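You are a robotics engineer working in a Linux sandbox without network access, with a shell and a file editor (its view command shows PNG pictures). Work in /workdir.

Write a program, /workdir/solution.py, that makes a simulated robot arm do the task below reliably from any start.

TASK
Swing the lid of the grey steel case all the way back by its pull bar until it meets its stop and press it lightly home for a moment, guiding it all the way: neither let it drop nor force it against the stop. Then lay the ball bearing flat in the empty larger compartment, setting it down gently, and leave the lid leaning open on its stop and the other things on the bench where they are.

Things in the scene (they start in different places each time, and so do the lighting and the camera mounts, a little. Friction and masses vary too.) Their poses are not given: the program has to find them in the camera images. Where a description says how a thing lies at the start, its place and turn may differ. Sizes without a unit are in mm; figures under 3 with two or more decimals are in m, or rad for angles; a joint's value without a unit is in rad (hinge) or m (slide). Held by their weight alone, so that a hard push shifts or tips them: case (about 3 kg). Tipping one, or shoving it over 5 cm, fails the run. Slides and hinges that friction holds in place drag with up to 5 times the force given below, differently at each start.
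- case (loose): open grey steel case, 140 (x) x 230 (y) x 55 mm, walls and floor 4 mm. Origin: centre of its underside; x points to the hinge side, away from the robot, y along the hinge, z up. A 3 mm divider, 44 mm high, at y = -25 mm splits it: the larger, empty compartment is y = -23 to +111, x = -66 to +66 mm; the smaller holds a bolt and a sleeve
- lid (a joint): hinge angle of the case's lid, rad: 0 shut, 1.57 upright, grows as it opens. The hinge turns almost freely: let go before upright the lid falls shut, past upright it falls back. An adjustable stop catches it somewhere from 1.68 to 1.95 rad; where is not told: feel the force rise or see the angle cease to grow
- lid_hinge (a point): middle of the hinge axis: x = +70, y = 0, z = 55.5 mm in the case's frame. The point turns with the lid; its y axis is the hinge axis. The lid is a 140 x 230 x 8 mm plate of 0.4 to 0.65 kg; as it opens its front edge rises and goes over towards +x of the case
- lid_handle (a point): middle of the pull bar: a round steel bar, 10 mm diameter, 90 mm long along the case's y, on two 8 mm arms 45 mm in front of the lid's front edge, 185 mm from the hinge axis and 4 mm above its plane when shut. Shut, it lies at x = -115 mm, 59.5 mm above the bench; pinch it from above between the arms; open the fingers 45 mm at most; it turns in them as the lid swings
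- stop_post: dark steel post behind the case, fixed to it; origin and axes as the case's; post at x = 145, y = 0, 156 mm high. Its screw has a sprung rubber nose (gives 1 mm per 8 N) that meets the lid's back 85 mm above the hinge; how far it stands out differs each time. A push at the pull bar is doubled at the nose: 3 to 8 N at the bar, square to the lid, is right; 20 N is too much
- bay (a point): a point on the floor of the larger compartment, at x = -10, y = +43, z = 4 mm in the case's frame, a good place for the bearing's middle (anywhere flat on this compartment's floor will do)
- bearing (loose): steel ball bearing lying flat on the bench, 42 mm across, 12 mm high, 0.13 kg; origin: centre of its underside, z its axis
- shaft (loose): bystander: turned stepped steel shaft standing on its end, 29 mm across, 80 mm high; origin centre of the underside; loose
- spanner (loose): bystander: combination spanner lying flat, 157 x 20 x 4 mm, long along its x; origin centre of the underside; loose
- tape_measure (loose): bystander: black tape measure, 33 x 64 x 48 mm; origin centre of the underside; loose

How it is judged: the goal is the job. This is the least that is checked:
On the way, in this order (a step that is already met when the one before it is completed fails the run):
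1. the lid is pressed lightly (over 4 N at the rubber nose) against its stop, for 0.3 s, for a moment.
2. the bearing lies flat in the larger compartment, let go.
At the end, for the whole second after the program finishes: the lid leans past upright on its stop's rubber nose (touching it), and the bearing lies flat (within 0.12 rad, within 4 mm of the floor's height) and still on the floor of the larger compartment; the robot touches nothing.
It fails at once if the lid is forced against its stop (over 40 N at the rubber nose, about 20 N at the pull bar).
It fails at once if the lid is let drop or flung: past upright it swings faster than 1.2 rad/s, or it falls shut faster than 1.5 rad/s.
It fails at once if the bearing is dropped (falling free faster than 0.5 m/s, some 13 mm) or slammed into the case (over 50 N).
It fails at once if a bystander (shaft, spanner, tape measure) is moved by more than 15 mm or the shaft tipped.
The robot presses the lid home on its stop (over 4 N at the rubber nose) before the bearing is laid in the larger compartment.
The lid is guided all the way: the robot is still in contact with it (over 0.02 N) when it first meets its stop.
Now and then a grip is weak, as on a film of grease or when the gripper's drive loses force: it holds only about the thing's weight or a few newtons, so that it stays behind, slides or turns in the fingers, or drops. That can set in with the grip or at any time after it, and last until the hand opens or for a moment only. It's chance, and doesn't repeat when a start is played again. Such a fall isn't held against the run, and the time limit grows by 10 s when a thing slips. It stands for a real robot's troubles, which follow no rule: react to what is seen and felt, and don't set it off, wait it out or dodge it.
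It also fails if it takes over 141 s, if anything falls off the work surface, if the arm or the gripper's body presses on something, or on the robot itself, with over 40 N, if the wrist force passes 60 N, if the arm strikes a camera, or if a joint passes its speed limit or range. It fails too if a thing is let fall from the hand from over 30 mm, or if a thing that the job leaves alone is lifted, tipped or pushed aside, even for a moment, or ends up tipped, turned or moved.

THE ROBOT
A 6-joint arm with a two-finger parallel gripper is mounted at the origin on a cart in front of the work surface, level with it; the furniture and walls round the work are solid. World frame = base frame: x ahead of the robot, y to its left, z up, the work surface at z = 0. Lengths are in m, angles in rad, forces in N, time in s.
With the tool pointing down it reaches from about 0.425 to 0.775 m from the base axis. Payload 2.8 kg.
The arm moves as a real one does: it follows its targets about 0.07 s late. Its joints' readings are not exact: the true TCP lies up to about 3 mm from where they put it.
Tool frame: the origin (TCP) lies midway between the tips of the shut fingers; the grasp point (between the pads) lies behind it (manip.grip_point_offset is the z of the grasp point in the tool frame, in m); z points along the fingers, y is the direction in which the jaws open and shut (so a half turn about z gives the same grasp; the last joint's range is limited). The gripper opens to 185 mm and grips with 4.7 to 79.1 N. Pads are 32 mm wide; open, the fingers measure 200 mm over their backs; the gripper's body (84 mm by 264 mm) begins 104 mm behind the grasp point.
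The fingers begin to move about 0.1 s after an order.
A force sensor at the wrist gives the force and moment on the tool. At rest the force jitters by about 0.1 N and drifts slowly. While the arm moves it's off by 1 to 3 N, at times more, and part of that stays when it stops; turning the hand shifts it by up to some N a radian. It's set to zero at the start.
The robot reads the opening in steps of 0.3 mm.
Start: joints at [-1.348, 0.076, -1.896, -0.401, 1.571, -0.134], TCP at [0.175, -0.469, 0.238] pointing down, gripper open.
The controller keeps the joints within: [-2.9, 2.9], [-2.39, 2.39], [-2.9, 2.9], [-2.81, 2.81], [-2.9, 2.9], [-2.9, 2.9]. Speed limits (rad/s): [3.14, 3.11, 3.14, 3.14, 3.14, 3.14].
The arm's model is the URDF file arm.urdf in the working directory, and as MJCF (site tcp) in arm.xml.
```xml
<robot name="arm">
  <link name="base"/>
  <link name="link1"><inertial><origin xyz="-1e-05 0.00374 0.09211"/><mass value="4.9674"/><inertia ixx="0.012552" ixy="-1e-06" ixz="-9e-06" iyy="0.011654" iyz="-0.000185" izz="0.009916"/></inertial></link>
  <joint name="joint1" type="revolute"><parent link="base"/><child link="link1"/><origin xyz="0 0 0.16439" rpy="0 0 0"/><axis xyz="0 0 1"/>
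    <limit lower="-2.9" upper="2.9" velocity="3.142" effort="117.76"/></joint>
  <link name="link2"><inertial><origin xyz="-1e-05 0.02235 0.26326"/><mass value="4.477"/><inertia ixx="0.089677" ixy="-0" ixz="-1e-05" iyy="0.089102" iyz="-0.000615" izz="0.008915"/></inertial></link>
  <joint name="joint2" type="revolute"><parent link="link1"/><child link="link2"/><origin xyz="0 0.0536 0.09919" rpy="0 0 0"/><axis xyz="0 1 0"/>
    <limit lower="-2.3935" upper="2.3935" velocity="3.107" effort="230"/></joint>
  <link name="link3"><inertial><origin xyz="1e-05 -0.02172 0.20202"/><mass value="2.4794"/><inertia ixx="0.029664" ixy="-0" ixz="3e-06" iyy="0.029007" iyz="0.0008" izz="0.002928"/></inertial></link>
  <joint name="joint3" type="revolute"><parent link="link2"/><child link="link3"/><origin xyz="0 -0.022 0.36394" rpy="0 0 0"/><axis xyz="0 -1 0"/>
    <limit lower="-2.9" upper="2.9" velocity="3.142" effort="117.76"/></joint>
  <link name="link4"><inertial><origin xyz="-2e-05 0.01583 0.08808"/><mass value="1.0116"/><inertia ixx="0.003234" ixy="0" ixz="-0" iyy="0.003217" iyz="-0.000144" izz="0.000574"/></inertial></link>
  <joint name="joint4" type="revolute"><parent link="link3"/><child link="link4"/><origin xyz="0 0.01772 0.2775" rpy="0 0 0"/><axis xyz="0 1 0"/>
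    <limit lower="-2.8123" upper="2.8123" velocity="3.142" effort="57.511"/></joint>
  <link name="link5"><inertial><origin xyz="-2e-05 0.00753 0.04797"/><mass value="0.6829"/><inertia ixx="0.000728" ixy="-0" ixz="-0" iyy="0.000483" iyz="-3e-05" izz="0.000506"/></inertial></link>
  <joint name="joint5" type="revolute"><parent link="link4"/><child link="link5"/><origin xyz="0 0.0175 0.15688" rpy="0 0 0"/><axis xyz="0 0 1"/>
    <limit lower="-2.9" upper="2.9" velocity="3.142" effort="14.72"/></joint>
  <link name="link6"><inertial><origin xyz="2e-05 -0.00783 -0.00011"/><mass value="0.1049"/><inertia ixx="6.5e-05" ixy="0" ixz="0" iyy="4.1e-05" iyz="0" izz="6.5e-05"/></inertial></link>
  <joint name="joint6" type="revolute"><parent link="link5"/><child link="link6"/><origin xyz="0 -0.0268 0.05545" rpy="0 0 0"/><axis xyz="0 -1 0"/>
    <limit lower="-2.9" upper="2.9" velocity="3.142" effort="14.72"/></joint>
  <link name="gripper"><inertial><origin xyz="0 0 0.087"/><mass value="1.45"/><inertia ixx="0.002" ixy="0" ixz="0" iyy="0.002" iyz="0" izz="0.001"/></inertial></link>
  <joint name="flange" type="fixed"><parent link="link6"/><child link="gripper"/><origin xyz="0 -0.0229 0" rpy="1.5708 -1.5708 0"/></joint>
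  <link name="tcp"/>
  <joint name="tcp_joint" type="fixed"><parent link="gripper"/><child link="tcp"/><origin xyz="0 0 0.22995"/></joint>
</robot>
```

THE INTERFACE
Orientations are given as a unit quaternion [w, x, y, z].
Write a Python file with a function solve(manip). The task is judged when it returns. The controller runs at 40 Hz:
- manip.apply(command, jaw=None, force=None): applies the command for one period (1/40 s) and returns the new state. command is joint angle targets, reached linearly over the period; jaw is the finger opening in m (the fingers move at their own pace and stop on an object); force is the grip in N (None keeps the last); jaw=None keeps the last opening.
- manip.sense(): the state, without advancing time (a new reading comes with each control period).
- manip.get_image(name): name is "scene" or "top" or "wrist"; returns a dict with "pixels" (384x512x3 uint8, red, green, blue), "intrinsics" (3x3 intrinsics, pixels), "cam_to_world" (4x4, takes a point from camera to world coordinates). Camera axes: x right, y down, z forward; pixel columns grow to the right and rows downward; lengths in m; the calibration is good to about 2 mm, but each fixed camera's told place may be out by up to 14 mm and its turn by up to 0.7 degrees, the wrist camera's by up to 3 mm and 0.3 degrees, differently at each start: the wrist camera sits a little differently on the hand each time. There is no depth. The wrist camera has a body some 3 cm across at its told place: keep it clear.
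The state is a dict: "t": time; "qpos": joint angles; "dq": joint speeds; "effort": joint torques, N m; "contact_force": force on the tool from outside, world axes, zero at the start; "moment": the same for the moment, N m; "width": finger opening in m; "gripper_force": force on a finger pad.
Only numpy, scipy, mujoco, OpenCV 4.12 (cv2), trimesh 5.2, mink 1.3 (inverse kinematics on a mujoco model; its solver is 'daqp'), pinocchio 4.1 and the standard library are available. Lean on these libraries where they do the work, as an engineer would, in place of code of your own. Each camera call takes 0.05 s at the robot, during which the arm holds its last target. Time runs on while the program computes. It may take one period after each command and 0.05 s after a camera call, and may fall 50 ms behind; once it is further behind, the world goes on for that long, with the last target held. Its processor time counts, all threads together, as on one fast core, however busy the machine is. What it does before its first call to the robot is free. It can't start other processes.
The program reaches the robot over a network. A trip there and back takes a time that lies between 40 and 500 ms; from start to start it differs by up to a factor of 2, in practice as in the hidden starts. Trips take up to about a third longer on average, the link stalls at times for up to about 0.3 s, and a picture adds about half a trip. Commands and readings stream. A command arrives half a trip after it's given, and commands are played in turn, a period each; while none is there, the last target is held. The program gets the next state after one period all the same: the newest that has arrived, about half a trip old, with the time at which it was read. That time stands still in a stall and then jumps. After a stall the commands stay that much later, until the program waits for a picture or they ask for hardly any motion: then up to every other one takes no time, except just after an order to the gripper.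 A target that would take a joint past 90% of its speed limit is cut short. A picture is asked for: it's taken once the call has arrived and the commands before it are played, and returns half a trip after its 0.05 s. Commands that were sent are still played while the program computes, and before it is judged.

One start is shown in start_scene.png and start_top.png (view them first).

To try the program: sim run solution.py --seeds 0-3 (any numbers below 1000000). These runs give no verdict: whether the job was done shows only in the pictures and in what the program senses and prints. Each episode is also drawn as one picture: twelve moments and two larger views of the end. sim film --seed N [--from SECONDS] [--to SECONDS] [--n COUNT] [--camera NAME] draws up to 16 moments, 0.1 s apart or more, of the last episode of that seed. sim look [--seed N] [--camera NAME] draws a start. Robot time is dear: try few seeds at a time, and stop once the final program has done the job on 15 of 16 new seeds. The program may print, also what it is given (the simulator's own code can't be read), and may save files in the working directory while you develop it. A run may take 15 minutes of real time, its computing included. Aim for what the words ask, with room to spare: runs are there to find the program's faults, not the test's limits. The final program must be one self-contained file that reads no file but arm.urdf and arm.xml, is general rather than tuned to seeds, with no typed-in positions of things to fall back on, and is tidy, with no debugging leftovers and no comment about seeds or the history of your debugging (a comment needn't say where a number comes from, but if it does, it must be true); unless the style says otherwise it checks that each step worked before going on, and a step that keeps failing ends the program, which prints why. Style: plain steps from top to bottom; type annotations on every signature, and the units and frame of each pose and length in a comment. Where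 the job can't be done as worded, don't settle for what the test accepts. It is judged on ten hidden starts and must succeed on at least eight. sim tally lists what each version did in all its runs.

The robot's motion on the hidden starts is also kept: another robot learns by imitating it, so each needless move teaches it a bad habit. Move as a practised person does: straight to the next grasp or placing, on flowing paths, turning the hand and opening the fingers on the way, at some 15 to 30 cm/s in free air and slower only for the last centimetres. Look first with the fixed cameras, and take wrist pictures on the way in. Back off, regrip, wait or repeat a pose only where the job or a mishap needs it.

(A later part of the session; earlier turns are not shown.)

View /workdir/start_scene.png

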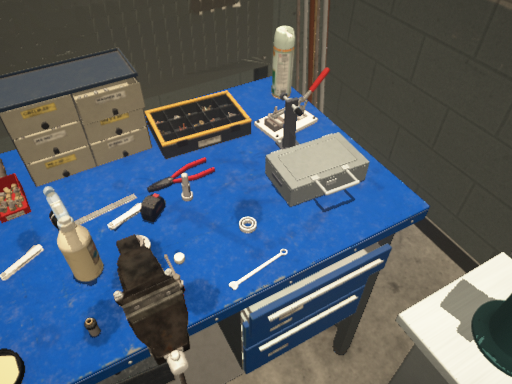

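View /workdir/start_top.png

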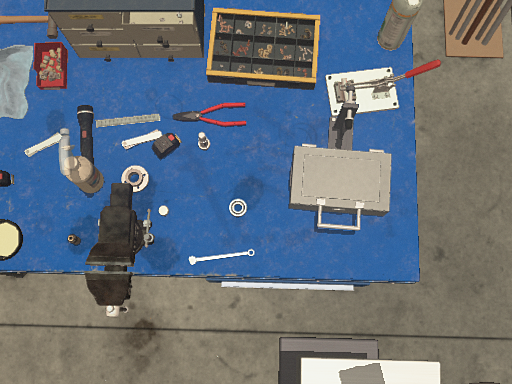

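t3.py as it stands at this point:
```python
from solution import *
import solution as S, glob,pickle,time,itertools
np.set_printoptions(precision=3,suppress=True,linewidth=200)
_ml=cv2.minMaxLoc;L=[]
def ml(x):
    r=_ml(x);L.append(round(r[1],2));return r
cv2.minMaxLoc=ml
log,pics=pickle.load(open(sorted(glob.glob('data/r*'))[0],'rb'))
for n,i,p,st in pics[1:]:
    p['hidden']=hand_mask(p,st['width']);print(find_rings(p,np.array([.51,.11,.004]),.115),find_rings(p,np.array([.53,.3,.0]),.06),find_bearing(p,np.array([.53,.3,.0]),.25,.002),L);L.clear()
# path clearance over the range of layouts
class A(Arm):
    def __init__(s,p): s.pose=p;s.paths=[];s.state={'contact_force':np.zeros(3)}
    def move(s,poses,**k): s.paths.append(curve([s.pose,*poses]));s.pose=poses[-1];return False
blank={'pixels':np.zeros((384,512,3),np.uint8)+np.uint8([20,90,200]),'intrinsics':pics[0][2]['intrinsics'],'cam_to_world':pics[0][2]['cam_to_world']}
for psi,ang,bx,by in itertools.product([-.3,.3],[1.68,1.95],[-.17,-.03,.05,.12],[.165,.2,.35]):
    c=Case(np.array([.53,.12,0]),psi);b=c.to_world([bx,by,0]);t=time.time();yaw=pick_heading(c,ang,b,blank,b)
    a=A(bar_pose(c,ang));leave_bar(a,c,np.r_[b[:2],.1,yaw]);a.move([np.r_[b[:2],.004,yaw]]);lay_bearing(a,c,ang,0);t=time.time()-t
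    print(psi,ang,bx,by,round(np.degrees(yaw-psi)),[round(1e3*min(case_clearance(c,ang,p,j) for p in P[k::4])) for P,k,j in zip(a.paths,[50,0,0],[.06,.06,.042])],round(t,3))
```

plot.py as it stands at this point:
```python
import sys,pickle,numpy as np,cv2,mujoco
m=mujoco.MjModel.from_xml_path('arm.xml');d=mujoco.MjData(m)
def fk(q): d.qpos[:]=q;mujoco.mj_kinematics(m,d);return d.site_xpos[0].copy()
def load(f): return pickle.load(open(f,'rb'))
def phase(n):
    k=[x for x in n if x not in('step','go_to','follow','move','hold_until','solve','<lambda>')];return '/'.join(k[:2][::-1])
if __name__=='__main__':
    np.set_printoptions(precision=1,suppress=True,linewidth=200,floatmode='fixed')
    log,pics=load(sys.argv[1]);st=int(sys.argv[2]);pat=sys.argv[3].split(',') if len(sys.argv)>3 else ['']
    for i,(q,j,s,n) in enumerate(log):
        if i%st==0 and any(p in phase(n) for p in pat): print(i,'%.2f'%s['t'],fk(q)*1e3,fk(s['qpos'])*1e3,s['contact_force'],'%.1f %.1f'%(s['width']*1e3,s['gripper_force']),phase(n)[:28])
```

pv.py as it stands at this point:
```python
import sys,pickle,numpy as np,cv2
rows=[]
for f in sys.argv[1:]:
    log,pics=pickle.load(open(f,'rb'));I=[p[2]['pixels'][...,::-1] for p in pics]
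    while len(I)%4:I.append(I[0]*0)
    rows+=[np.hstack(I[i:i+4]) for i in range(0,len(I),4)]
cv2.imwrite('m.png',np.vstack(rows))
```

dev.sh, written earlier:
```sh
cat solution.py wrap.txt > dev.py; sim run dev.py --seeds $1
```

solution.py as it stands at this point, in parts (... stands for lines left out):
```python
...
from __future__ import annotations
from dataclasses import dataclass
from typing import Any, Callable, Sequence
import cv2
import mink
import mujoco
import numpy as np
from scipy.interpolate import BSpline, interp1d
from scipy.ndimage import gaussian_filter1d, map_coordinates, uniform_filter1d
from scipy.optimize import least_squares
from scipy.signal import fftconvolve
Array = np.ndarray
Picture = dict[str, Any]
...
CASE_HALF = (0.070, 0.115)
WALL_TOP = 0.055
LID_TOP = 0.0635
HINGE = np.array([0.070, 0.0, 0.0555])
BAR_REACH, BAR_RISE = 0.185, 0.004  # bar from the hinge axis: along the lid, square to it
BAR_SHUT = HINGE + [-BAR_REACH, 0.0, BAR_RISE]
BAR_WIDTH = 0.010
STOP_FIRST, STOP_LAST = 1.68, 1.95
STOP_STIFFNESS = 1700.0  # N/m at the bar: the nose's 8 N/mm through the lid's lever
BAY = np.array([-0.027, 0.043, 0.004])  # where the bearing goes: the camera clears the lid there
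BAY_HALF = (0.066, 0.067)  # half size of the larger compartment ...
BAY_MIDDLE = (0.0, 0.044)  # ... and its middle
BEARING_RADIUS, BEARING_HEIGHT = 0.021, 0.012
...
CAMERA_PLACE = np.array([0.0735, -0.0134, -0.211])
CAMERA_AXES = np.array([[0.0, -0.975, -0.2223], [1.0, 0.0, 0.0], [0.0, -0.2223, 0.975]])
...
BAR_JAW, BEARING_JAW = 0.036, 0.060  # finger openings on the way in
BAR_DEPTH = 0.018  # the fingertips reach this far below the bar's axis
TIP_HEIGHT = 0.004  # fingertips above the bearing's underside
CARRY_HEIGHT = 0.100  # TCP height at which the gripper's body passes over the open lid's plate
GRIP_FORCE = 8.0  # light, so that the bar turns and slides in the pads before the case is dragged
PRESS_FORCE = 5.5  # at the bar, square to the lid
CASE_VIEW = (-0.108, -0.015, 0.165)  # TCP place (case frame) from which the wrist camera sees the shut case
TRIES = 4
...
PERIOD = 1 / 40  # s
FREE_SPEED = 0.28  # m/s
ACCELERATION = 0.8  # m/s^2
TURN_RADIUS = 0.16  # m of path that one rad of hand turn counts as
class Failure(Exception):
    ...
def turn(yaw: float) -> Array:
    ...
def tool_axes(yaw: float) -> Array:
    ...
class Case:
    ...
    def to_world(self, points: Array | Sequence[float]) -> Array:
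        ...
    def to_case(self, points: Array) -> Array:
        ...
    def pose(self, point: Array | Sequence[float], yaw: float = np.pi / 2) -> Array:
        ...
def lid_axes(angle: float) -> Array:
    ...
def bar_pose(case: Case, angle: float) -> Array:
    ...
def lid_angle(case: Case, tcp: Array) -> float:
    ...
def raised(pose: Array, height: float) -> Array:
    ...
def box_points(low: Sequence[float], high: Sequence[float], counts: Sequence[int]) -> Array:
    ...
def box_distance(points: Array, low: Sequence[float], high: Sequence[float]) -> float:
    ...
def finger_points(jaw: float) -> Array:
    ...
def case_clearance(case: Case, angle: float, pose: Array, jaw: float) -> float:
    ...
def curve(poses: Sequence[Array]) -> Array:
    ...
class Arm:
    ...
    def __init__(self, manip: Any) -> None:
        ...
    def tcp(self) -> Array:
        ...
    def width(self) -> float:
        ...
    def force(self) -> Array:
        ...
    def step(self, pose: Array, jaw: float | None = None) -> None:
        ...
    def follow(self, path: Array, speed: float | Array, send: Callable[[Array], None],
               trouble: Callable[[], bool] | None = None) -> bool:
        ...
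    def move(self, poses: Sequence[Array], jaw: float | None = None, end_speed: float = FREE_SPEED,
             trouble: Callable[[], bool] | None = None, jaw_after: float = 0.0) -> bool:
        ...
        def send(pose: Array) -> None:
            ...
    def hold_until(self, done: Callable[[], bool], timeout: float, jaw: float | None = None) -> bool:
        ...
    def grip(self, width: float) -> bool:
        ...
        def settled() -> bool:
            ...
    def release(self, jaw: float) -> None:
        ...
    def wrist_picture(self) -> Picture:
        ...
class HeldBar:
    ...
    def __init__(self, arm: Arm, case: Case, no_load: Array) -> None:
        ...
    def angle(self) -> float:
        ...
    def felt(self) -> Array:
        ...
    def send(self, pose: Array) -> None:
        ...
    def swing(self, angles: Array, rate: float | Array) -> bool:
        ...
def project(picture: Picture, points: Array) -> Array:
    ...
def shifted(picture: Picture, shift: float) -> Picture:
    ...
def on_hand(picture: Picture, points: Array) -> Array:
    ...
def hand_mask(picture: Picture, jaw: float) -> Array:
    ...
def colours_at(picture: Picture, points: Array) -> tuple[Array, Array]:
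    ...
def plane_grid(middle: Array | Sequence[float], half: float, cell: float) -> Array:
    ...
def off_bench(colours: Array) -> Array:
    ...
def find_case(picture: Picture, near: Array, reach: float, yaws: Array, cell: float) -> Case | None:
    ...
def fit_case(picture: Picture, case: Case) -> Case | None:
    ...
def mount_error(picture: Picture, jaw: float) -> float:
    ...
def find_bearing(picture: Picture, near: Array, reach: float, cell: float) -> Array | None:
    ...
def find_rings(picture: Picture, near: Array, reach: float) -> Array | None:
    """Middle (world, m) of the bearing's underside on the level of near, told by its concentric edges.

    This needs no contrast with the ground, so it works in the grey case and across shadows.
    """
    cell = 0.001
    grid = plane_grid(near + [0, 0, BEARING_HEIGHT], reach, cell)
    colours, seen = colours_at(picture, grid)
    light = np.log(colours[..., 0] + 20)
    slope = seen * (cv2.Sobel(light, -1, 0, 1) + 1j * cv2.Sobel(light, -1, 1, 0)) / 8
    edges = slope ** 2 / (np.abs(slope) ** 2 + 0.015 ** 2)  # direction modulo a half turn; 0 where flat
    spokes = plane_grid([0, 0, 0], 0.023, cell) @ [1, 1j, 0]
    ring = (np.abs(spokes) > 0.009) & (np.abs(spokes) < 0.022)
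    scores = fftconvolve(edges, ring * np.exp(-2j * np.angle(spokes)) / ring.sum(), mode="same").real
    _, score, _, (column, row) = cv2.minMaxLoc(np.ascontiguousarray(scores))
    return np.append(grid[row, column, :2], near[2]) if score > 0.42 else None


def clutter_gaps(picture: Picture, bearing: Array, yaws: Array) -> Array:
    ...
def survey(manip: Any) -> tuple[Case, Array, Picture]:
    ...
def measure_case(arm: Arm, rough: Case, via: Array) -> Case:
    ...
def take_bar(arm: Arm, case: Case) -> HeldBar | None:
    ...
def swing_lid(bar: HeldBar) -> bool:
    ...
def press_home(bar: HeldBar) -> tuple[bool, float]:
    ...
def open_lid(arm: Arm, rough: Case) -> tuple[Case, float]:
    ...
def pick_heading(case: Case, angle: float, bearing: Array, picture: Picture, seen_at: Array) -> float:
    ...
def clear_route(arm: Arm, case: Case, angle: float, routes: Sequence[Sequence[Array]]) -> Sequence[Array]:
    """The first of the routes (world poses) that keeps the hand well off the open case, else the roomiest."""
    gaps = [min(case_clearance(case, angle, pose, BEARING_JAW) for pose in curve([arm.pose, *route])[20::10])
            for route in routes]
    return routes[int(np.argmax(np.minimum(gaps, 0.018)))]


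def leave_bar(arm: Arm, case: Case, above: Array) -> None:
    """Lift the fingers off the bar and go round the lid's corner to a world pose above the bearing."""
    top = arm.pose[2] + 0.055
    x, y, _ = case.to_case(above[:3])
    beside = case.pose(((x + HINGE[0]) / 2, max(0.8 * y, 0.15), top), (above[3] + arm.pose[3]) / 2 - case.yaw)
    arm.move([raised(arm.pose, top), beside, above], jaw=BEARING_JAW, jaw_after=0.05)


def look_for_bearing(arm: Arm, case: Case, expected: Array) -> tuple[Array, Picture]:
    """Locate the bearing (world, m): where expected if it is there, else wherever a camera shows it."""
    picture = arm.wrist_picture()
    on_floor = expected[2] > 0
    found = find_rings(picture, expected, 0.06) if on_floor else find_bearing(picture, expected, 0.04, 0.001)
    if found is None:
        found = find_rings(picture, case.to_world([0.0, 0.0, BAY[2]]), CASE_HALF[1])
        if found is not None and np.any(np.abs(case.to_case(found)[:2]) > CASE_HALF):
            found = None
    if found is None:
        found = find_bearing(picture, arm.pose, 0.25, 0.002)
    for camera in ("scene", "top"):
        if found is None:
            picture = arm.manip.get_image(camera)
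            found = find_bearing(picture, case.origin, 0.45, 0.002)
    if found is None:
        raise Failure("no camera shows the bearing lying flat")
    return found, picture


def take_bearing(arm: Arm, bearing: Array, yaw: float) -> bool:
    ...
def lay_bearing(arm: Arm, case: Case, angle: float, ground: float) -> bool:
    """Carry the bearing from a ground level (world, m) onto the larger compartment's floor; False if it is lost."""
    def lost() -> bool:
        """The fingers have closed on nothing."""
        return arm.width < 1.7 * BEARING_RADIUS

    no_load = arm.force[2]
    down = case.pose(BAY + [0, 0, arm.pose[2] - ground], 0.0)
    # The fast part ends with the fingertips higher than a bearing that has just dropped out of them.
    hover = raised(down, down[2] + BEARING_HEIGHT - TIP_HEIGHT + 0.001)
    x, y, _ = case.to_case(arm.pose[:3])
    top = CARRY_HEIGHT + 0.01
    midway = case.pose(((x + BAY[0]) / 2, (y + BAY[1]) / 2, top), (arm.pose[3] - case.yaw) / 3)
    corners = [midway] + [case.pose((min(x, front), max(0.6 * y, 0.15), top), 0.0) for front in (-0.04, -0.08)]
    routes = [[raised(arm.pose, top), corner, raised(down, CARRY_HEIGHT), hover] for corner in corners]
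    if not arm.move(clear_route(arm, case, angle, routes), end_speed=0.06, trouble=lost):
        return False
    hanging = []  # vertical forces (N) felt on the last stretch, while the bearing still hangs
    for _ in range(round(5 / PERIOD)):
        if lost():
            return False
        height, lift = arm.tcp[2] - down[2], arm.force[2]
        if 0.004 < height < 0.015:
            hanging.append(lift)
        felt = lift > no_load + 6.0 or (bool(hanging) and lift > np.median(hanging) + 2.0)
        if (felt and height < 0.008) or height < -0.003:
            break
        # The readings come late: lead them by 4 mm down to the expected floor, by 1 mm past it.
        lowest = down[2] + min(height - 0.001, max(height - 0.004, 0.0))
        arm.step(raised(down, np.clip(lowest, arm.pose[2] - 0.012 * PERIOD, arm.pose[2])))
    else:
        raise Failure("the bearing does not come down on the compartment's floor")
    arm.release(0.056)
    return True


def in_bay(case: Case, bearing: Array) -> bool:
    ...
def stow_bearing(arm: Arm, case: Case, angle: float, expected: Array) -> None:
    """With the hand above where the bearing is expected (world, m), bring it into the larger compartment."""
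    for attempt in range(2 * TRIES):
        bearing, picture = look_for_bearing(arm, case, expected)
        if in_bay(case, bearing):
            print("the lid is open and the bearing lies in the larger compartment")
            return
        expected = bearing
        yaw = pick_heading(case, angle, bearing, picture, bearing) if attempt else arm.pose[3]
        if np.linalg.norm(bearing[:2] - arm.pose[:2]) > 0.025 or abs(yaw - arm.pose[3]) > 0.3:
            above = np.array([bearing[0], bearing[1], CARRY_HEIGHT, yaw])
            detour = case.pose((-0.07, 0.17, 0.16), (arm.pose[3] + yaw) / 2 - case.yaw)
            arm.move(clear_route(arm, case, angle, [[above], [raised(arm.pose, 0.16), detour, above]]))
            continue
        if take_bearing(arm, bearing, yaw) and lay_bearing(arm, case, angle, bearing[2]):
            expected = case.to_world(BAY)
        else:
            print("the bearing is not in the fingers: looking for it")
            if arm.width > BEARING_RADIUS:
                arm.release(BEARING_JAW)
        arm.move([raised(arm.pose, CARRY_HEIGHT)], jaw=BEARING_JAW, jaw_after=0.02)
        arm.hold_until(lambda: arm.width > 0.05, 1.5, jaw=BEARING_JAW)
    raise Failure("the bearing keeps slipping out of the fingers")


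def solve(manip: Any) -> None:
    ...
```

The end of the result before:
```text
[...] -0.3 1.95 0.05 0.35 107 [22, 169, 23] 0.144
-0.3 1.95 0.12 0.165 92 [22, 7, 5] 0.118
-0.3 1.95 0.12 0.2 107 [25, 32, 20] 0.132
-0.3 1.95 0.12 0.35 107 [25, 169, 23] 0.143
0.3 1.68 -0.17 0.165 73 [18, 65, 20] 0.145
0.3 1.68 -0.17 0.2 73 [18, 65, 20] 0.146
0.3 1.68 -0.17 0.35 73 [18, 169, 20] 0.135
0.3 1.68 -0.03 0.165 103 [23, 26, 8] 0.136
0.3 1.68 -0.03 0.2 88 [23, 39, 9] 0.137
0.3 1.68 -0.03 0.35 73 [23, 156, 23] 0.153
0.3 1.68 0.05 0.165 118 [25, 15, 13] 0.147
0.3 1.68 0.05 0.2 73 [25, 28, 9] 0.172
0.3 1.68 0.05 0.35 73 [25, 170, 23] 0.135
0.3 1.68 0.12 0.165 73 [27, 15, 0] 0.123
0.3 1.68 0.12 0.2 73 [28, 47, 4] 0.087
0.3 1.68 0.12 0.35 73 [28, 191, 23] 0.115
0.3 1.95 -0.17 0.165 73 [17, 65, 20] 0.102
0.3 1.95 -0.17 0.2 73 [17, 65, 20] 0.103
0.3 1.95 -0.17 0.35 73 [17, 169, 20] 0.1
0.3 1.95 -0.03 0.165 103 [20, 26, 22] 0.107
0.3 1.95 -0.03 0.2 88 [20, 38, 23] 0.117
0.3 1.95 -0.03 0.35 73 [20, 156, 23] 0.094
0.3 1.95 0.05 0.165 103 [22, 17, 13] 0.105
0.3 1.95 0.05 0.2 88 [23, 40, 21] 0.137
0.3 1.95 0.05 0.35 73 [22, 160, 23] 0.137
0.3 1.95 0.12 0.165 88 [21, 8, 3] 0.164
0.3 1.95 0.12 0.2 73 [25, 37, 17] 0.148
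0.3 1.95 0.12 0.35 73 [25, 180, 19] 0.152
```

```bash
cd /workdir; cat > ed.py <<'E'
s=open('solution.py').read()
def rep(a,b):
    global s
    assert s.count(a)==1,a
    s=s.replace(a,b)
def between(a,b,new):
    global s
    i=s.index(a);j=s.index(b,i) if b else len(s);s=s[:i]+new+s[j:]
def save(): open('solution.py','w').write(s)
E
python - <<'E'
from ed import *
between("    gaps = [min(case_clearance","def leave_bar",'''    enough = min(0.018, case_clearance(case, angle, arm.pose, BEARING_JAW) - 0.002)
    gaps = []
    for route in routes:
        gaps.append(min(case_clearance(case, angle, pose, BEARING_JAW) for pose in curve([arm.pose, *route])[9::10]))
        if gaps[-1] > enough:
            break
    return routes[int(np.argmax(gaps))]


''')
between("    midway = case.pose","    if not arm.move(clear_route",'''    heading = arm.pose[3] - case.yaw
    corners = [[case.pose(((x + BAY[0]) / 2, (y + BAY[1]) / 2, top), heading / 3)],
               [case.pose((min(x, -0.04), max(0.6 * y, 0.15), top), 0.0)],
               [case.pose((min(x, -0.01), max(y, 0.19), top), heading), case.pose((-0.06, 0.15, top), 0.0)]]
    routes = [[raised(arm.pose, top), *corner, raised(down, CARRY_HEIGHT), hover] for corner in corners]
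''')
rep("score > 0.42","score > 0.45")
rep("def look_for_bearing(arm: Arm, case: Case, expected: Array) -> tuple[Array, Picture]:","def look_for_bearing(arm: Arm, case: Case, expected: Array) -> tuple[Array | None, Picture]:")
rep('''    if found is None:
        raise Failure("no camera shows the bearing lying flat")
''','')
rep('''def look_for_bearing''','''def go_above(arm: Arm, case: Case, angle: float, place: Array, yaw: float) -> None:
    """Move the empty hand to look down on a place (world, m) with this heading (rad)."""
    above = np.array([place[0], place[1], CARRY_HEIGHT, yaw])
    detour = case.pose((-0.07, 0.17, 0.16), (arm.pose[3] + yaw) / 2 - case.yaw)
    arm.move(clear_route(arm, case, angle, [[above], [raised(arm.pose, 0.16), detour, raised(above, 0.16), above]]))


def look_for_bearing''')
between("    for attempt in range(2 * TRIES)","        if take_bearing(",'''    bay = case.to_world(BAY)
    for attempt in range(2 * TRIES):
        bearing, picture = look_for_bearing(arm, case, expected)
        if bearing is None:
            if expected is bay:
                raise Failure("no camera shows the bearing lying flat")
            expected = bay
            go_above(arm, case, angle, bay, case.yaw)
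            continue
        if in_bay(case, bearing):
            print("the lid is open and the bearing lies in the larger compartment")
            return
        expected = bearing
        yaw = pick_heading(case, angle, bearing, picture, bearing) if attempt else arm.pose[3]
        if np.linalg.norm(bearing[:2] - arm.pose[:2]) > 0.025 or abs(yaw - arm.pose[3]) > 0.3:
            go_above(arm, case, angle, bearing, yaw)
            continue
''')
rep("            expected = case.to_world(BAY)","            expected = bay")
save()
E
python t3.py | awk '$4!=0.35' | tail -32; sh dev.sh 1-3
```

```text
-0.3 1.68 -0.17 0.165 107 [18, 74, 20] 0.108
-0.3 1.68 -0.17 0.2 107 [18, 95, 20] 0.071
-0.3 1.68 -0.03 0.165 107 [23, 23, 22] 0.154
-0.3 1.68 -0.03 0.2 107 [23, 58, 23] 0.103
-0.3 1.68 0.05 0.165 107 [24, 15, 15] 0.109
-0.3 1.68 0.05 0.2 107 [25, 47, 22] 0.116
-0.3 1.68 0.12 0.165 62 [28, 15, 12] 0.141
-0.3 1.68 0.12 0.2 107 [28, 28, 22] 0.183
-0.3 1.95 -0.17 0.165 107 [17, 74, 20] 0.064
-0.3 1.95 -0.17 0.2 107 [17, 95, 20] 0.105
-0.3 1.95 -0.03 0.165 107 [20, 23, 22] 0.061
-0.3 1.95 -0.03 0.2 107 [20, 58, 22] 0.059
-0.3 1.95 0.05 0.165 107 [22, 21, 21] 0.145
-0.3 1.95 0.05 0.2 107 [22, 52, 23] 0.102
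-0.3 1.95 0.12 0.165 92 [22, 7, 7] 0.14
-0.3 1.95 0.12 0.2 107 [25, 32, 20] 0.108
0.3 1.68 -0.17 0.165 73 [18, 65, 20] 0.069
0.3 1.68 -0.17 0.2 73 [18, 65, 20] 0.067
0.3 1.68 -0.03 0.165 103 [23, 26, 22] 0.145
0.3 1.68 -0.03 0.2 88 [23, 39, 22] 0.147
0.3 1.68 0.05 0.165 118 [25, 15, 15] 0.144
0.3 1.68 0.05 0.2 73 [25, 28, 22] 0.107
0.3 1.68 0.12 0.165 73 [27, 15, 13] 0.205
0.3 1.68 0.12 0.2 73 [28, 47, 22] 0.152
0.3 1.95 -0.17 0.165 73 [17, 65, 20] 0.066
0.3 1.95 -0.17 0.2 73 [17, 65, 20] 0.048
0.3 1.95 -0.03 0.165 103 [20, 26, 22] 0.068
0.3 1.95 -0.03 0.2 88 [20, 38, 23] 0.067
0.3 1.95 0.05 0.165 103 [22, 17, 17] 0.125
0.3 1.95 0.05 0.2 88 [23, 40, 21] 0.109
0.3 1.95 0.12 0.165 88 [21, 8, 8] 0.139
0.3 1.95 0.12 0.2 73 [25, 37, 22] 0.189
seed 1: ran (24.49 s)
  peaks (forces smoothed over 0.04 s; joint_speed as a share of its limit): {'wrist_N': 10.9, 'joint_speed': 0.48}
  printed:
    lid pressed home with 5.4 N at the bar; its stop is at 1.74 rad
    the lid is open and the bearing lies in the larger compartment
    data/r17104_1675.pkl
seed 2: ran (24.29 s)
  peaks (forces smoothed over 0.04 s; joint_speed as a share of its limit): {'wrist_N': 11.24, 'joint_speed': 0.45}
  printed:
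    lid pressed home with 6.9 N at the bar; its stop is at 1.79 rad
    the lid is open and the bearing lies in the larger compartment
    data/r17110_1678.pkl
seed 3: ran (23.76 s)
  peaks (forces smoothed over 0.04 s; joint_speed as a share of its limit): {'wrist_N': 12.95, 'joint_speed': 0.52}
  printed:
    lid pressed home with 5.8 N at the bar; its stop is at 1.73 rad
    the lid is open and the bearing lies in the larger compartment
    data/r17100_1680.pkl
seed 1 drawn, picture: /workdir/pics/film_10_1.png
seed 2 drawn, picture: /workdir/pics/film_10_2.png
seed 3 drawn, picture: /workdir/pics/film_10_3.png
3 run
```

```bash
cd /workdir; python plot.py data/r17110_1678.pkl 4 swing,press,release,lay,grip | cut -c1-120; python -c "import matplotlib" ; python pv.py $(ls -t data/r*|head -3)
```

View /workdir/m.png

```text
168 4.95 [410.3  99.7  41.5] [408.7  98.7  52.3] [-0.9  0.5 -1.3] 36.0 0.0 take_bar/grip
172 5.06 [410.3  99.7  41.5] [409.2  98.9  43.4] [-0.9  0.4 -0.9] 36.0 0.0 take_bar/grip
176 5.16 [410.3  99.7  41.5] [408.8  98.8  39.7] [-1.1  0.3 -0.8] 36.0 0.0 take_bar/grip
180 5.24 [410.3  99.7  41.5] [409.4  99.1  40.1] [-0.6  0.6  0.3] 36.0 0.0 take_bar/grip
184 5.36 [410.3  99.7  41.5] [409.4  99.4  40.2] [-1.0  0.6 -0.0] 23.1 0.0 take_bar/grip
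188 5.46 [410.3  99.7  41.6] [409.8  99.5  40.7] [ 0.8 -0.2 -2.2] 9.8 8.1 swing/send
192 5.55 [410.4  99.7  44.3] [409.8  99.5  40.9] [-3.1 -1.2 -2.2] 9.8 8.0 swing/send
196 5.66 [410.9  99.6  52.5] [409.8  99.5  41.0] [-4.9 -0.7 -2.2] 9.8 8.0 swing/send
200 5.76 [412.1  99.3  63.7] [409.9  99.6  41.2] [-5.1 -1.0 -2.3] 9.8 8.0 swing/send
204 5.86 [414.6  98.6  77.9] [409.9  99.7  42.7] [ 7.2 -1.0 -3.0] 9.8 8.0 swing/send
208 5.96 [419.1  97.5  94.9] [408.8  99.6  48.1] [ 3.8  0.1 -4.8] 9.8 8.0 swing/send
212 6.06 [425.6  95.9 112.1] [409.7  99.6  58.7] [ 3.0 -2.5 -2.7] 9.8 8.0 swing/send
216 6.16 [433.6  93.8 128.6] [411.4  99.7  72.0] [ 4.1 -2.0 -4.4] 9.8 8.0 swing/send
220 6.25 [443.3  91.4 144.2] [414.5  99.6  86.5] [ 2.6 -3.5 -4.2] 9.6 8.0 swing/send
224 6.35 [454.4  88.6 158.7] [420.4  98.4 104.4] [ 2.1 -0.3 -4.4] 9.6 8.1 swing/send
228 6.46 [466.8  85.4 172.0] [428.9  96.5 123.0] [ 4.4 -1.5 -5.0] 9.3 8.3 swing/send
232 6.56 [480.5  81.9 183.9] [438.1  94.3 138.8] [ 5.7 -2.2 -7.3] 9.1 8.3 swing/send
236 6.66 [495.2  78.2 194.4] [448.5  91.7 153.3] [ 2.9 -2.7 -8.5] 9.1 8.4 swing/send
240 6.76 [510.9  74.2 203.2] [460.2  88.7 166.7] [  7.9  -1.5 -11.8] 9.1 8.6 swing/send
244 6.86 [527.3  70.1 210.4] [473.7  85.5 180.7] [ 2.5 -0.8 -5.4] 9.1 8.3 swing/send
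248 6.96 [542.9  66.1 215.5] [488.0  81.9 191.9] [  3.7  -0.8 -10.6] 9.1 8.8 swing/send
252 7.06 [556.3  62.7 218.5] [503.0  78.2 200.8] [  2.2  -0.8 -10.9] 9.1 8.7 swing/send
256 7.16 [567.6  59.8 220.2] [519.1  74.1 208.3] [ 1.7 -1.8 -7.6] 9.3 8.6 swing/send
260 7.26 [577.0  57.5 221.1] [535.4  70.0 214.3] [-0.1 -3.3 -7.3] 9.6 8.2 swing/send
264 7.36 [584.9  55.5 221.4] [549.9  66.3 218.0] [-1.4 -2.3 -6.1] 9.6 8.0 swing/send
268 7.46 [591.4  53.8 221.4] [561.9  63.3 220.2] [-1.1 -3.8 -6.1] 9.6 8.0 swing/send
272 7.56 [596.3  52.6 221.3] [571.9  60.7 221.3] [-1.0 -3.1 -5.3] 9.8 8.0 swing/send
276 7.66 [599.9  51.7 221.1] [580.3  58.6 221.8] [-1.4 -3.2 -5.1] 9.8 8.0 swing/send
280 7.76 [602.4  51.0 220.8] [587.9  56.6 221.9] [-2.3  0.4 -6.3] 9.8 8.0 swing/send
284 7.86 [603.7  50.7 220.7] [594.2  54.9 221.8] [-1.5  2.7 -5.2] 9.8 8.0 swing/send
288 7.96 [604.3  50.5 220.6] [598.7  53.8 221.5] [-0.9  4.1 -4.3] 9.8 8.0 press_home/send
292 8.06 [605.5  50.2 220.5] [601.7  53.0 221.3] [-0.2  6.2 -3.8] 9.8 8.0 press_home/send
296 8.16 [606.6  49.9 220.3] [603.5  52.2 221.1] [-0.1  5.5 -3.6] 9.8 8.0 press_home/send
300 8.26 [607.8  49.7 220.2] [604.2  52.0 221.0] [-0.4  5.9 -4.3] 9.8 8.0 press_home/send
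304 8.36 [608.9  49.4 220.0] [605.1  51.8 220.9] [-0.6  5.8 -4.6] 9.8 8.0 press_home/send
308 8.46 [610.1  49.1 219.9] [606.3  51.5 220.8] [ 0.3  5.6 -4.5] 9.8 8.0 press_home/send
312 8.56 [611.2  48.8 219.7] [607.4  51.2 220.6] [-0.2  5.6 -4.7] 9.8 8.0 press_home/send
316 8.65 [612.4  48.5 219.5] [608.5  50.9 220.5] [-0.2  5.4 -4.4] 9.8 8.0 press_home/send
320 8.76 [613.5  48.2 219.3] [609.8  50.6 220.4] [-0.2  5.6 -4.6] 9.8 8.0 press_home/send
324 8.86 [614.7  47.9 219.1] [610.9  50.3 220.2] [-0.6  5.4 -4.2] 9.8 8.0 press_home/send
328 8.95 [615.7  47.6 218.9] [612.0  50.0 220.1] [-0.4  5.5 -4.3] 9.8 8.0 press_home/send
332 9.06 [616.7  47.4 218.7] [613.2  49.7 219.9] [-0.2  5.6 -3.8] 9.8 8.0 press_home/send
336 9.16 [617.8  47.1 218.5] [614.4  49.4 219.7] [-0.2  5.4 -4.3] 9.8 8.0 press_home/send
340 9.26 [619.0  46.8 218.3] [615.5  49.1 219.5] [-0.2  5.9 -4.1] 9.8 8.0 press_home/send
344 9.36 [620.1  46.5 218.1] [616.5  48.8 219.3] [-0.2  5.8 -3.4] 9.8 8.0 press_home/send
348 9.46 [621.2  46.2 217.8] [617.6  48.6 219.1] [-0.2  5.7 -3.4] 9.8 8.0 press_home/send
352 9.54 [622.4  46.0 217.6] [618.5  48.3 218.9] [-0.3  5.3 -4.0] 9.8 8.0 press_home/send
356 9.66 [623.5  45.7 217.4] [619.9  47.7 218.7] [ 0.2  5.4 -2.7] 9.8 8.0 press_home/send
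360 9.76 [624.6  45.4 217.1] [621.1  47.3 218.4] [-0.5  5.4 -3.0] 9.8 8.0 press_home/send
364 9.86 [625.7  45.1 216.9] [622.3  46.9 218.2] [-0.1  5.7 -2.9] 9.8 8.0 press_home/send
368 9.96 [626.9  44.8 216.6] [623.4  46.6 217.9] [-0.3  5.3 -3.0] 9.8 8.0 press_home/send
372 10.06 [628.0  44.5 216.3] [624.5  46.3 217.7] [-0.3  5.6 -2.5] 9.8 8.0 press_home/send
376 10.16 [629.1  44.2 216.1] [625.6  46.0 217.4] [-0.2  5.6 -2.8] 9.8 8.0 press_home/send
380 10.26 [630.2  44.0 215.8] [626.8  45.7 217.2] [-0.2  5.2 -2.4] 9.8 8.0 press_home/send
384 10.36 [631.4  43.7 215.5] [627.9  45.3 216.9] [-0.0  5.2 -2.1] 9.8 8.0 press_home/send
388 10.45 [632.5  43.4 215.2] [629.0  45.0 216.6] [-0.1  5.6 -2.3] 9.8 8.0 press_home/send
392 10.56 [633.6  43.1 214.9] [630.2  44.7 216.3] [-0.1  5.6 -2.1] 9.8 8.0 press_home/send
396 10.66 [634.7  42.8 214.6] [631.3  44.4 216.0] [ 0.2  5.8 -2.5] 9.8 8.0 press_home/send
400 10.76 [635.8  42.5 214.3] [632.4  44.1 215.7] [ 0.1  5.9 -1.9] 9.8 8.0 press_home/send
404 10.86 [636.8  42.3 214.0] [633.5  43.8 215.4] [-1.9  5.4 -0.7] 9.8 8.0 press_home/send
408 10.96 [636.5  42.4 214.1] [634.5  43.6 215.1] [-3.2  5.3  0.3] 9.8 8.0 press_home/send
412 11.06 [635.4  42.7 214.4] [635.5  43.3 214.8] [-5.5  5.4  1.7] 9.8 8.0 press_home/send
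416 11.15 [634.9  42.8 214.5] [636.4  43.1 214.6] [-7.2  5.1  2.7] 9.8 8.0 press_home/send
420 11.26 [635.7  42.6 214.3] [636.8  42.8 214.6] [-6.7  4.6  2.8] 9.8 8.0 press_home/send
424 11.35 [635.8  42.6 214.3] [636.8  42.8 214.6] [-6.7  4.6  2.9] 9.8 8.0 press_home/send
428 11.46 [635.8  42.6 214.3] [636.8  42.8 214.6] [-6.8  4.7  2.8] 9.8 8.0 press_home/send
432 11.56 [635.7  42.6 214.3] [636.8  42.8 214.6] [-6.7  4.7  2.8] 9.8 8.0 swing/send
436 11.65 [634.8  42.8 214.6] [636.8  42.8 214.6] [-6.8  4.6  2.9] 9.8 8.0 swing/send
440 11.76 [633.6  43.1 214.9] [636.8  42.8 214.6] [-6.7  4.7  2.8] 9.8 8.0 swing/send
444 11.86 [633.2  43.2 215.0] [636.8  42.8 214.6] [-6.7  4.6  2.8] 9.8 8.0 swing/send
448 11.96 [633.2  43.2 215.0] [636.8  42.8 214.6] [-6.5  4.7  2.7] 9.8 8.0 open_lid/release
452 12.06 [633.2  43.2 215.0] [636.2  42.9 214.8] [-4.3  6.1  1.8] 9.8 8.0 open_lid/release
456 12.16 [633.2  43.2 215.0] [635.4  42.9 215.1] [-2.8  6.2  0.5] 9.8 8.0 open_lid/release
460 12.26 [633.2  43.2 215.0] [635.3  42.9 215.1] [-2.6  6.0  0.7] 9.8 8.0 open_lid/release
464 12.36 [633.2  43.2 215.0] [635.3  42.8 215.1] [-2.4  2.6  1.3] 10.6 1.2 open_lid/release
596 16.10 [535.8 417.5   4.0] [535.8 417.2  12.7] [-1.3  1.2  0.4] 60.1 0.0 take_bearing/grip
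600 16.20 [535.8 417.5   4.0] [536.3 417.6   8.2] [-0.5  0.1 -0.1] 60.1 0.0 take_bearing/grip
604 16.29 [535.8 417.5   4.0] [535.7 417.2   4.2] [-0.4  0.6 -0.8] 60.1 0.0 take_bearing/grip
608 16.40 [535.8 417.5   4.0] [535.7 417.3   3.6] [-0.6  0.5  0.2] 59.8 0.0 take_bearing/grip
612 16.50 [535.8 417.5   4.0] [535.6 417.3   3.6] [-0.7  0.5  0.0] 46.9 0.0 take_bearing/grip
616 16.60 [535.8 417.5   4.5] [535.6 417.4   3.6] [-0.8  0.6  0.1] 40.9 8.0 lay_bearing/send
620 16.70 [535.8 417.4   8.7] [535.6 417.4   3.6] [-0.8  0.8  0.1] 40.9 8.0 lay_bearing/send
624 16.79 [535.7 417.0  20.5] [535.6 417.4   3.6] [-0.7  0.6  0.1] 40.9 8.0 lay_bearing/send
628 16.90 [535.5 414.8  40.1] [535.6 417.4   3.6] [-0.8  0.6  0.1] 40.9 8.0 lay_bearing/send
632 17.00 [534.9 408.6  64.5] [535.4 417.2   4.5] [ 0.2  0.4 -2.5] 40.9 8.0 lay_bearing/send
636 17.10 [533.8 397.5  85.4] [533.7 416.2  11.7] [-0.1  2.5 -3.5] 40.9 8.0 lay_bearing/send
640 17.19 [532.3 382.8  99.3] [532.3 415.3  26.9] [-1.9 -0.2 -2.5] 40.9 8.0 lay_bearing/send
644 17.30 [530.7 366.4 106.9] [531.2 412.6  53.0] [-1.2  1.5 -1.3] 40.9 8.0 lay_bearing/send
648 17.40 [529.0 349.5 109.8] [533.3 405.8  80.4] [-0.1  2.4  1.0] 40.9 8.0 lay_bearing/send
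652 17.50 [527.3 332.4 110.0] [533.0 392.7  98.7] [-0.4  0.6 -1.3] 40.9 8.0 lay_bearing/send
656 17.60 [525.5 314.7 109.8] [531.2 376.2 107.9] [1.4 0.9 1.6] 40.9 8.0 lay_bearing/send
660 17.70 [523.7 296.2 109.5] [527.9 358.3 110.3] [-0.6 -0.2 -1.8] 40.9 8.0 lay_bearing/send
664 17.80 [521.8 277.0 109.0] [526.0 340.9 110.5] [-0.8 -0.1 -0.7] 40.9 8.0 lay_bearing/send
668 17.90 [519.8 257.0 108.3] [524.1 323.3 109.8] [-1.3 -0.5 -1.1] 40.9 8.0 lay_bearing/send
672 18.00 [517.7 236.1 107.4] [522.4 305.1 109.4] [-1.1  0.5 -0.8] 40.9 8.0 lay_bearing/send
676 18.10 [515.6 214.1 106.2] [520.6 286.1 109.0] [ 0.1  2.1 -2.0] 40.9 8.0 lay_bearing/send
680 18.20 [513.3 191.2 104.8] [518.8 266.4 108.5] [ 1.0 -0.5 -1.1] 40.9 8.0 lay_bearing/send
684 18.30 [511.0 168.2 100.1] [516.9 245.8 107.6] [ 0.1  1.5 -0.2] 40.9 8.0 lay_bearing/send
688 18.39 [508.9 146.9  88.8] [515.0 226.0 106.7] [ 0.2 -1.5 -2.2] 40.9 8.0 lay_bearing/send
692 18.50 [507.3 130.9  69.6] [512.8 201.6 105.3] [ 1.2  2.9 -2.2] 40.9 8.0 lay_bearing/send
696 18.60 [506.5 123.3  49.5] [511.2 178.5 102.9] [-0.1  0.2 -1.1] 40.9 8.0 lay_bearing/send
700 18.69 [506.3 120.8  35.7] [510.3 158.3  97.1] [ 1.3 -0.6  2.0] 40.9 8.0 lay_bearing/send
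704 18.80 [506.2 120.1  28.1] [509.9 138.3  82.2] [1.0 0.0 1.4] 40.9 8.0 lay_bearing/send
708 18.90 [506.2 119.9  22.1] [507.6 127.4  59.8] [ 0.7 -0.9 -2.7] 40.9 8.0 lay_bearing/send
712 18.97 [506.2 119.8  17.9] [506.0 124.2  46.3] [ 0.0  0.5 -3.5] 40.9 8.0 lay_bearing/send
716 18.97 [506.2 119.8  17.0] [506.0 124.2  46.3] [ 0.0  0.5 -3.5] 40.9 8.0 stow_bearing/lay_bearing
720 19.19 [506.2 119.8  17.0] [506.0 122.2  26.7] [-0.0  0.4 -2.1] 40.9 8.0 stow_bearing/lay_bearing
724 19.30 [506.2 119.8  17.0] [506.3 121.5  26.1] [-0.0  0.3 -1.3] 40.9 8.0 stow_bearing/lay_bearing
728 19.39 [506.2 119.8  17.0] [508.0 121.1  25.2] [ 0.6  0.7 -0.4] 40.9 8.0 stow_bearing/lay_bearing
732 19.50 [506.2 119.8  16.7] [506.3 120.2  18.4] [ 0.4  0.2 -2.7] 40.9 8.0 stow_bearing/lay_bearing
736 19.60 [506.2 119.8  15.5] [505.5 119.9  16.2] [-0.4  0.3 -1.7] 40.9 8.0 stow_bearing/lay_bearing
740 19.70 [506.2 119.8  14.3] [505.7 119.8  16.4] [-0.3  0.4 -1.2] 40.9 8.0 stow_bearing/lay_bearing
744 19.79 [506.2 119.8  13.1] [505.8 119.7  16.4] [-0.5  0.5 -1.4] 40.9 8.0 stow_bearing/lay_bearing
748 19.90 [506.2 119.8  12.6] [506.6 119.8  16.7] [-0.5  0.6 -1.0] 40.9 8.0 stow_bearing/lay_bearing
752 20.00 [506.2 119.8  12.0] [506.8 119.8  15.4] [-0.3  0.0 -1.3] 40.9 8.0 stow_bearing/lay_bearing
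756 20.10 [506.2 119.8  10.8] [506.6 119.8  13.9] [-0.2  0.4 -1.4] 40.9 8.0 stow_bearing/lay_bearing
760 20.20 [506.2 119.8   9.6] [506.0 119.7  12.5] [-0.1  0.7 -1.6] 40.9 8.0 stow_bearing/lay_bearing
764 20.30 [506.2 119.8   8.4] [506.2 119.8  12.3] [-0.1  0.3 -1.1] 40.9 8.0 stow_bearing/lay_bearing
768 20.40 [506.2 119.8   8.0] [506.4 119.8  11.4] [ 0.3  0.5 -1.3] 40.9 8.0 stow_bearing/lay_bearing
772 20.49 [506.2 119.8   8.0] [506.2 119.9  10.1] [-0.0  0.8 -1.3] 40.9 8.0 stow_bearing/lay_bearing
776 20.59 [506.2 119.8   7.9] [506.1 119.9   8.8] [ 0.1  0.5 -1.5] 40.9 8.0 stow_bearing/lay_bearing
780 20.70 [506.2 119.8   7.0] [506.0 119.9   7.8] [ 0.2  0.7 -1.5] 40.9 8.0 stow_bearing/lay_bearing
784 20.80 [506.2 119.8   6.8] [506.0 119.8   7.8] [ 0.0  0.3 -1.2] 40.9 8.0 stow_bearing/lay_bearing
788 20.90 [506.2 119.8   6.8] [506.0 119.9   7.8] [-0.0  0.2 -1.2] 40.9 8.0 stow_bearing/lay_bearing
792 21.00 [506.2 119.8   6.8] [506.5 119.9   7.7] [ 0.2  0.5 -0.9] 40.9 8.0 stow_bearing/lay_bearing
796 21.10 [506.2 119.8   6.4] [506.6 119.9   7.1] [-0.7  0.6  3.1] 40.9 8.0 lay_bearing/release
800 21.20 [506.2 119.8   6.4] [506.6 119.9   7.2] [-1.0  0.4  2.9] 40.9 8.0 lay_bearing/release
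804 21.30 [506.2 119.8   6.4] [506.6 119.9   7.2] [-1.0  0.5  3.0] 40.9 8.0 lay_bearing/release
808 21.40 [506.2 119.8   6.4] [506.7 119.9   7.1] [-1.7  0.3  6.2] 40.9 8.0 lay_bearing/release
812 21.50 [506.2 119.8   6.4] [506.8 119.9   7.1] [-1.7  0.4  6.5] 40.9 8.0 lay_bearing/release
816 21.60 [506.2 119.8   6.4] [506.7 119.9   6.9] [0.1 0.6 0.2] 42.7 0.0 lay_bearing/release
Traceback (most recent call last):
  File "<string>", line 1, in <module>
    import matplotlib
ModuleNotFoundError: No module named 'matplotlib'
```

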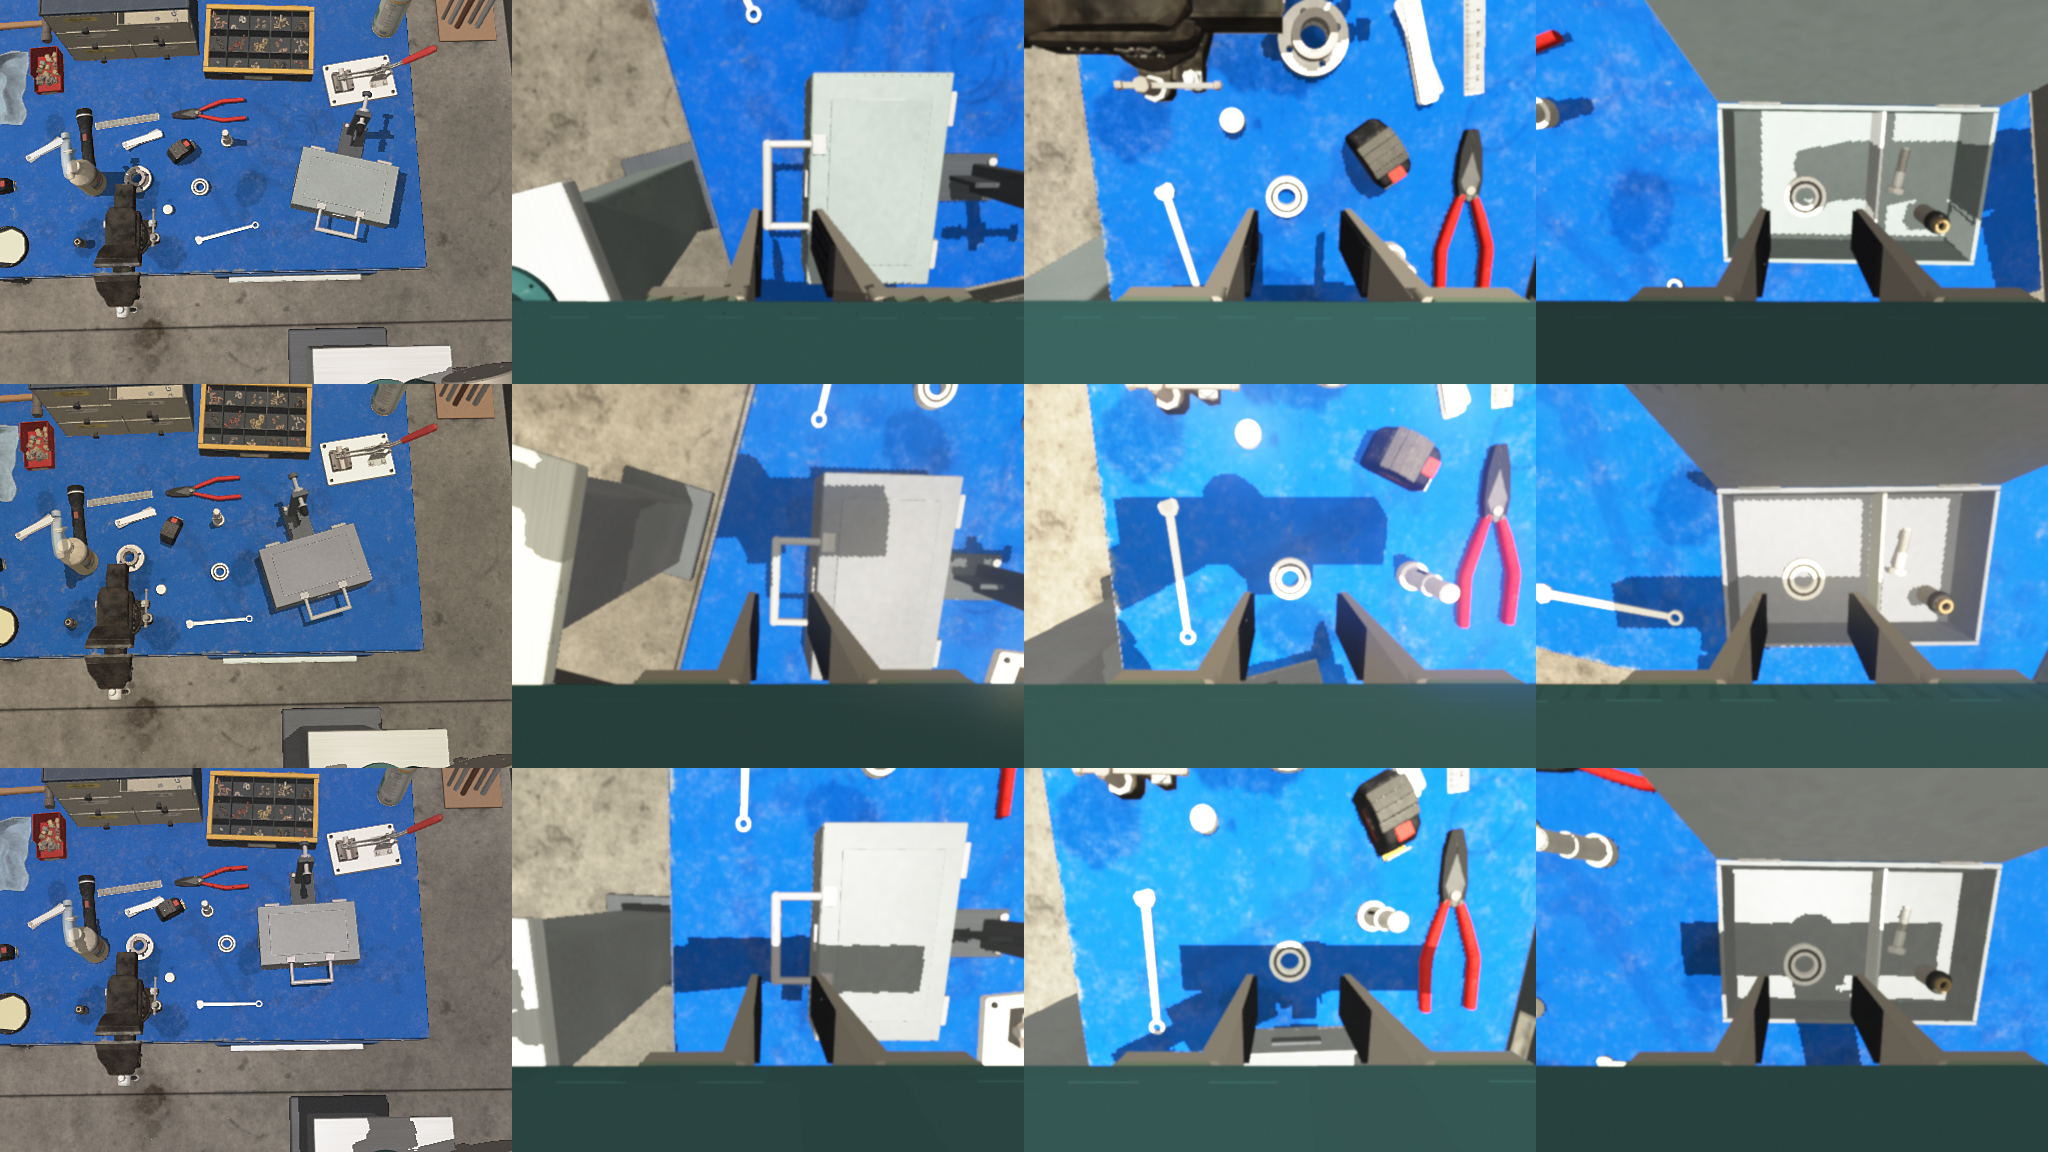

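```bash
cd /workdir; python - <<'E'
from ed import *
rep("BAY + [0, 0, arm.pose[2] - ground]","BAY + [0, 0, arm.tcp[2] - ground]")
between("        # The readings come late: lead them","    else:\n        raise Failure(\"the bearing does",'''        # The readings come late: lead them by 4 mm down to the expected floor, by 1.5 mm past it.
        lowest = down[2] + min(height - 0.0015, max(height - 0.004, -0.0005))
        arm.step(raised(down, np.clip(lowest, arm.pose[2] - 0.015 * PERIOD, arm.pose[2])))
''')
save()
E
cat > inj.txt <<'E'

_ap=_Rec.apply
def _inj(s,q,jaw=None,force=None):
    if not hasattr(s,'cnt'): s.cnt={}; s.left=0; s.j=None
    ph=s.log[-1][3] if s.log else []
    for name,n,w in PLAN:
        if name in ph:
            s.cnt[name,n]=s.cnt.get((name,n),0)+1
            if s.cnt[name,n]==n: s.left=9; s.w=w; print('inject',name,n)
    if jaw is not None: s.j=jaw
    if s.left>0:
        s.left-=1; jaw=s.w if s.left else s.j
    return _ap(s,q,jaw,force)
_Rec.apply=_inj
E
inj(){ (cat solution.py wrap.txt inj.txt; echo "PLAN=$2") > inj$1.py; sim run inj$1.py --seeds $1; }
inj 10 "[('swing_lid',6,.044),('lay_bearing',2,.05)]"; inj 11 "[('lay_bearing',22,.05)]"; inj 15 "[('lay_bearing',45,.05)]"
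```

```text
seed 10: ran (40.88 s)
  peaks (forces smoothed over 0.04 s; joint_speed as a share of its limit): {'wrist_N': 13.05, 'joint_speed': 0.4}
  printed:
    inject swing_lid 6
    the bar is not in the fingers: going back for it
    lid pressed home with 6.0 N at the bar; its stop is at 1.82 rad
    inject lay_bearing 2
    the bearing is not in the fingers: looking for it
    the lid is open and the bearing lies in the larger compartment
    data/r17330_1779.pkl
seed 10 drawn, picture: /workdir/pics/film_11_10.png
1 run
seed 11: ran (34.74 s)
  peaks (forces smoothed over 0.04 s; joint_speed as a share of its limit): {'wrist_N': 11.05, 'joint_speed': 0.5}
  printed:
    lid pressed home with 6.1 N at the bar; its stop is at 1.84 rad
    inject lay_bearing 22
    the bearing is not in the fingers: looking for it
    the lid is open and the bearing lies in the larger compartment
    data/r17501_1800.pkl
seed 11 drawn, picture: /workdir/pics/film_12_11.png
1 run
seed 15: ran (30.99 s, 0.05 s of it while the program computed)
  peaks (forces smoothed over 0.04 s; joint_speed as a share of its limit): {'wrist_N': 14.25, 'joint_speed': 0.55}
  printed:
    lid pressed home with 7.5 N at the bar; its stop is at 1.80 rad
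    inject lay_bearing 45
    the bearing is not in the fingers: looking for it
    the lid is open and the bearing lies in the larger compartment
    data/r17667_1821.pkl
seed 15 drawn, picture: /workdir/pics/film_13_15.png
1 run
```

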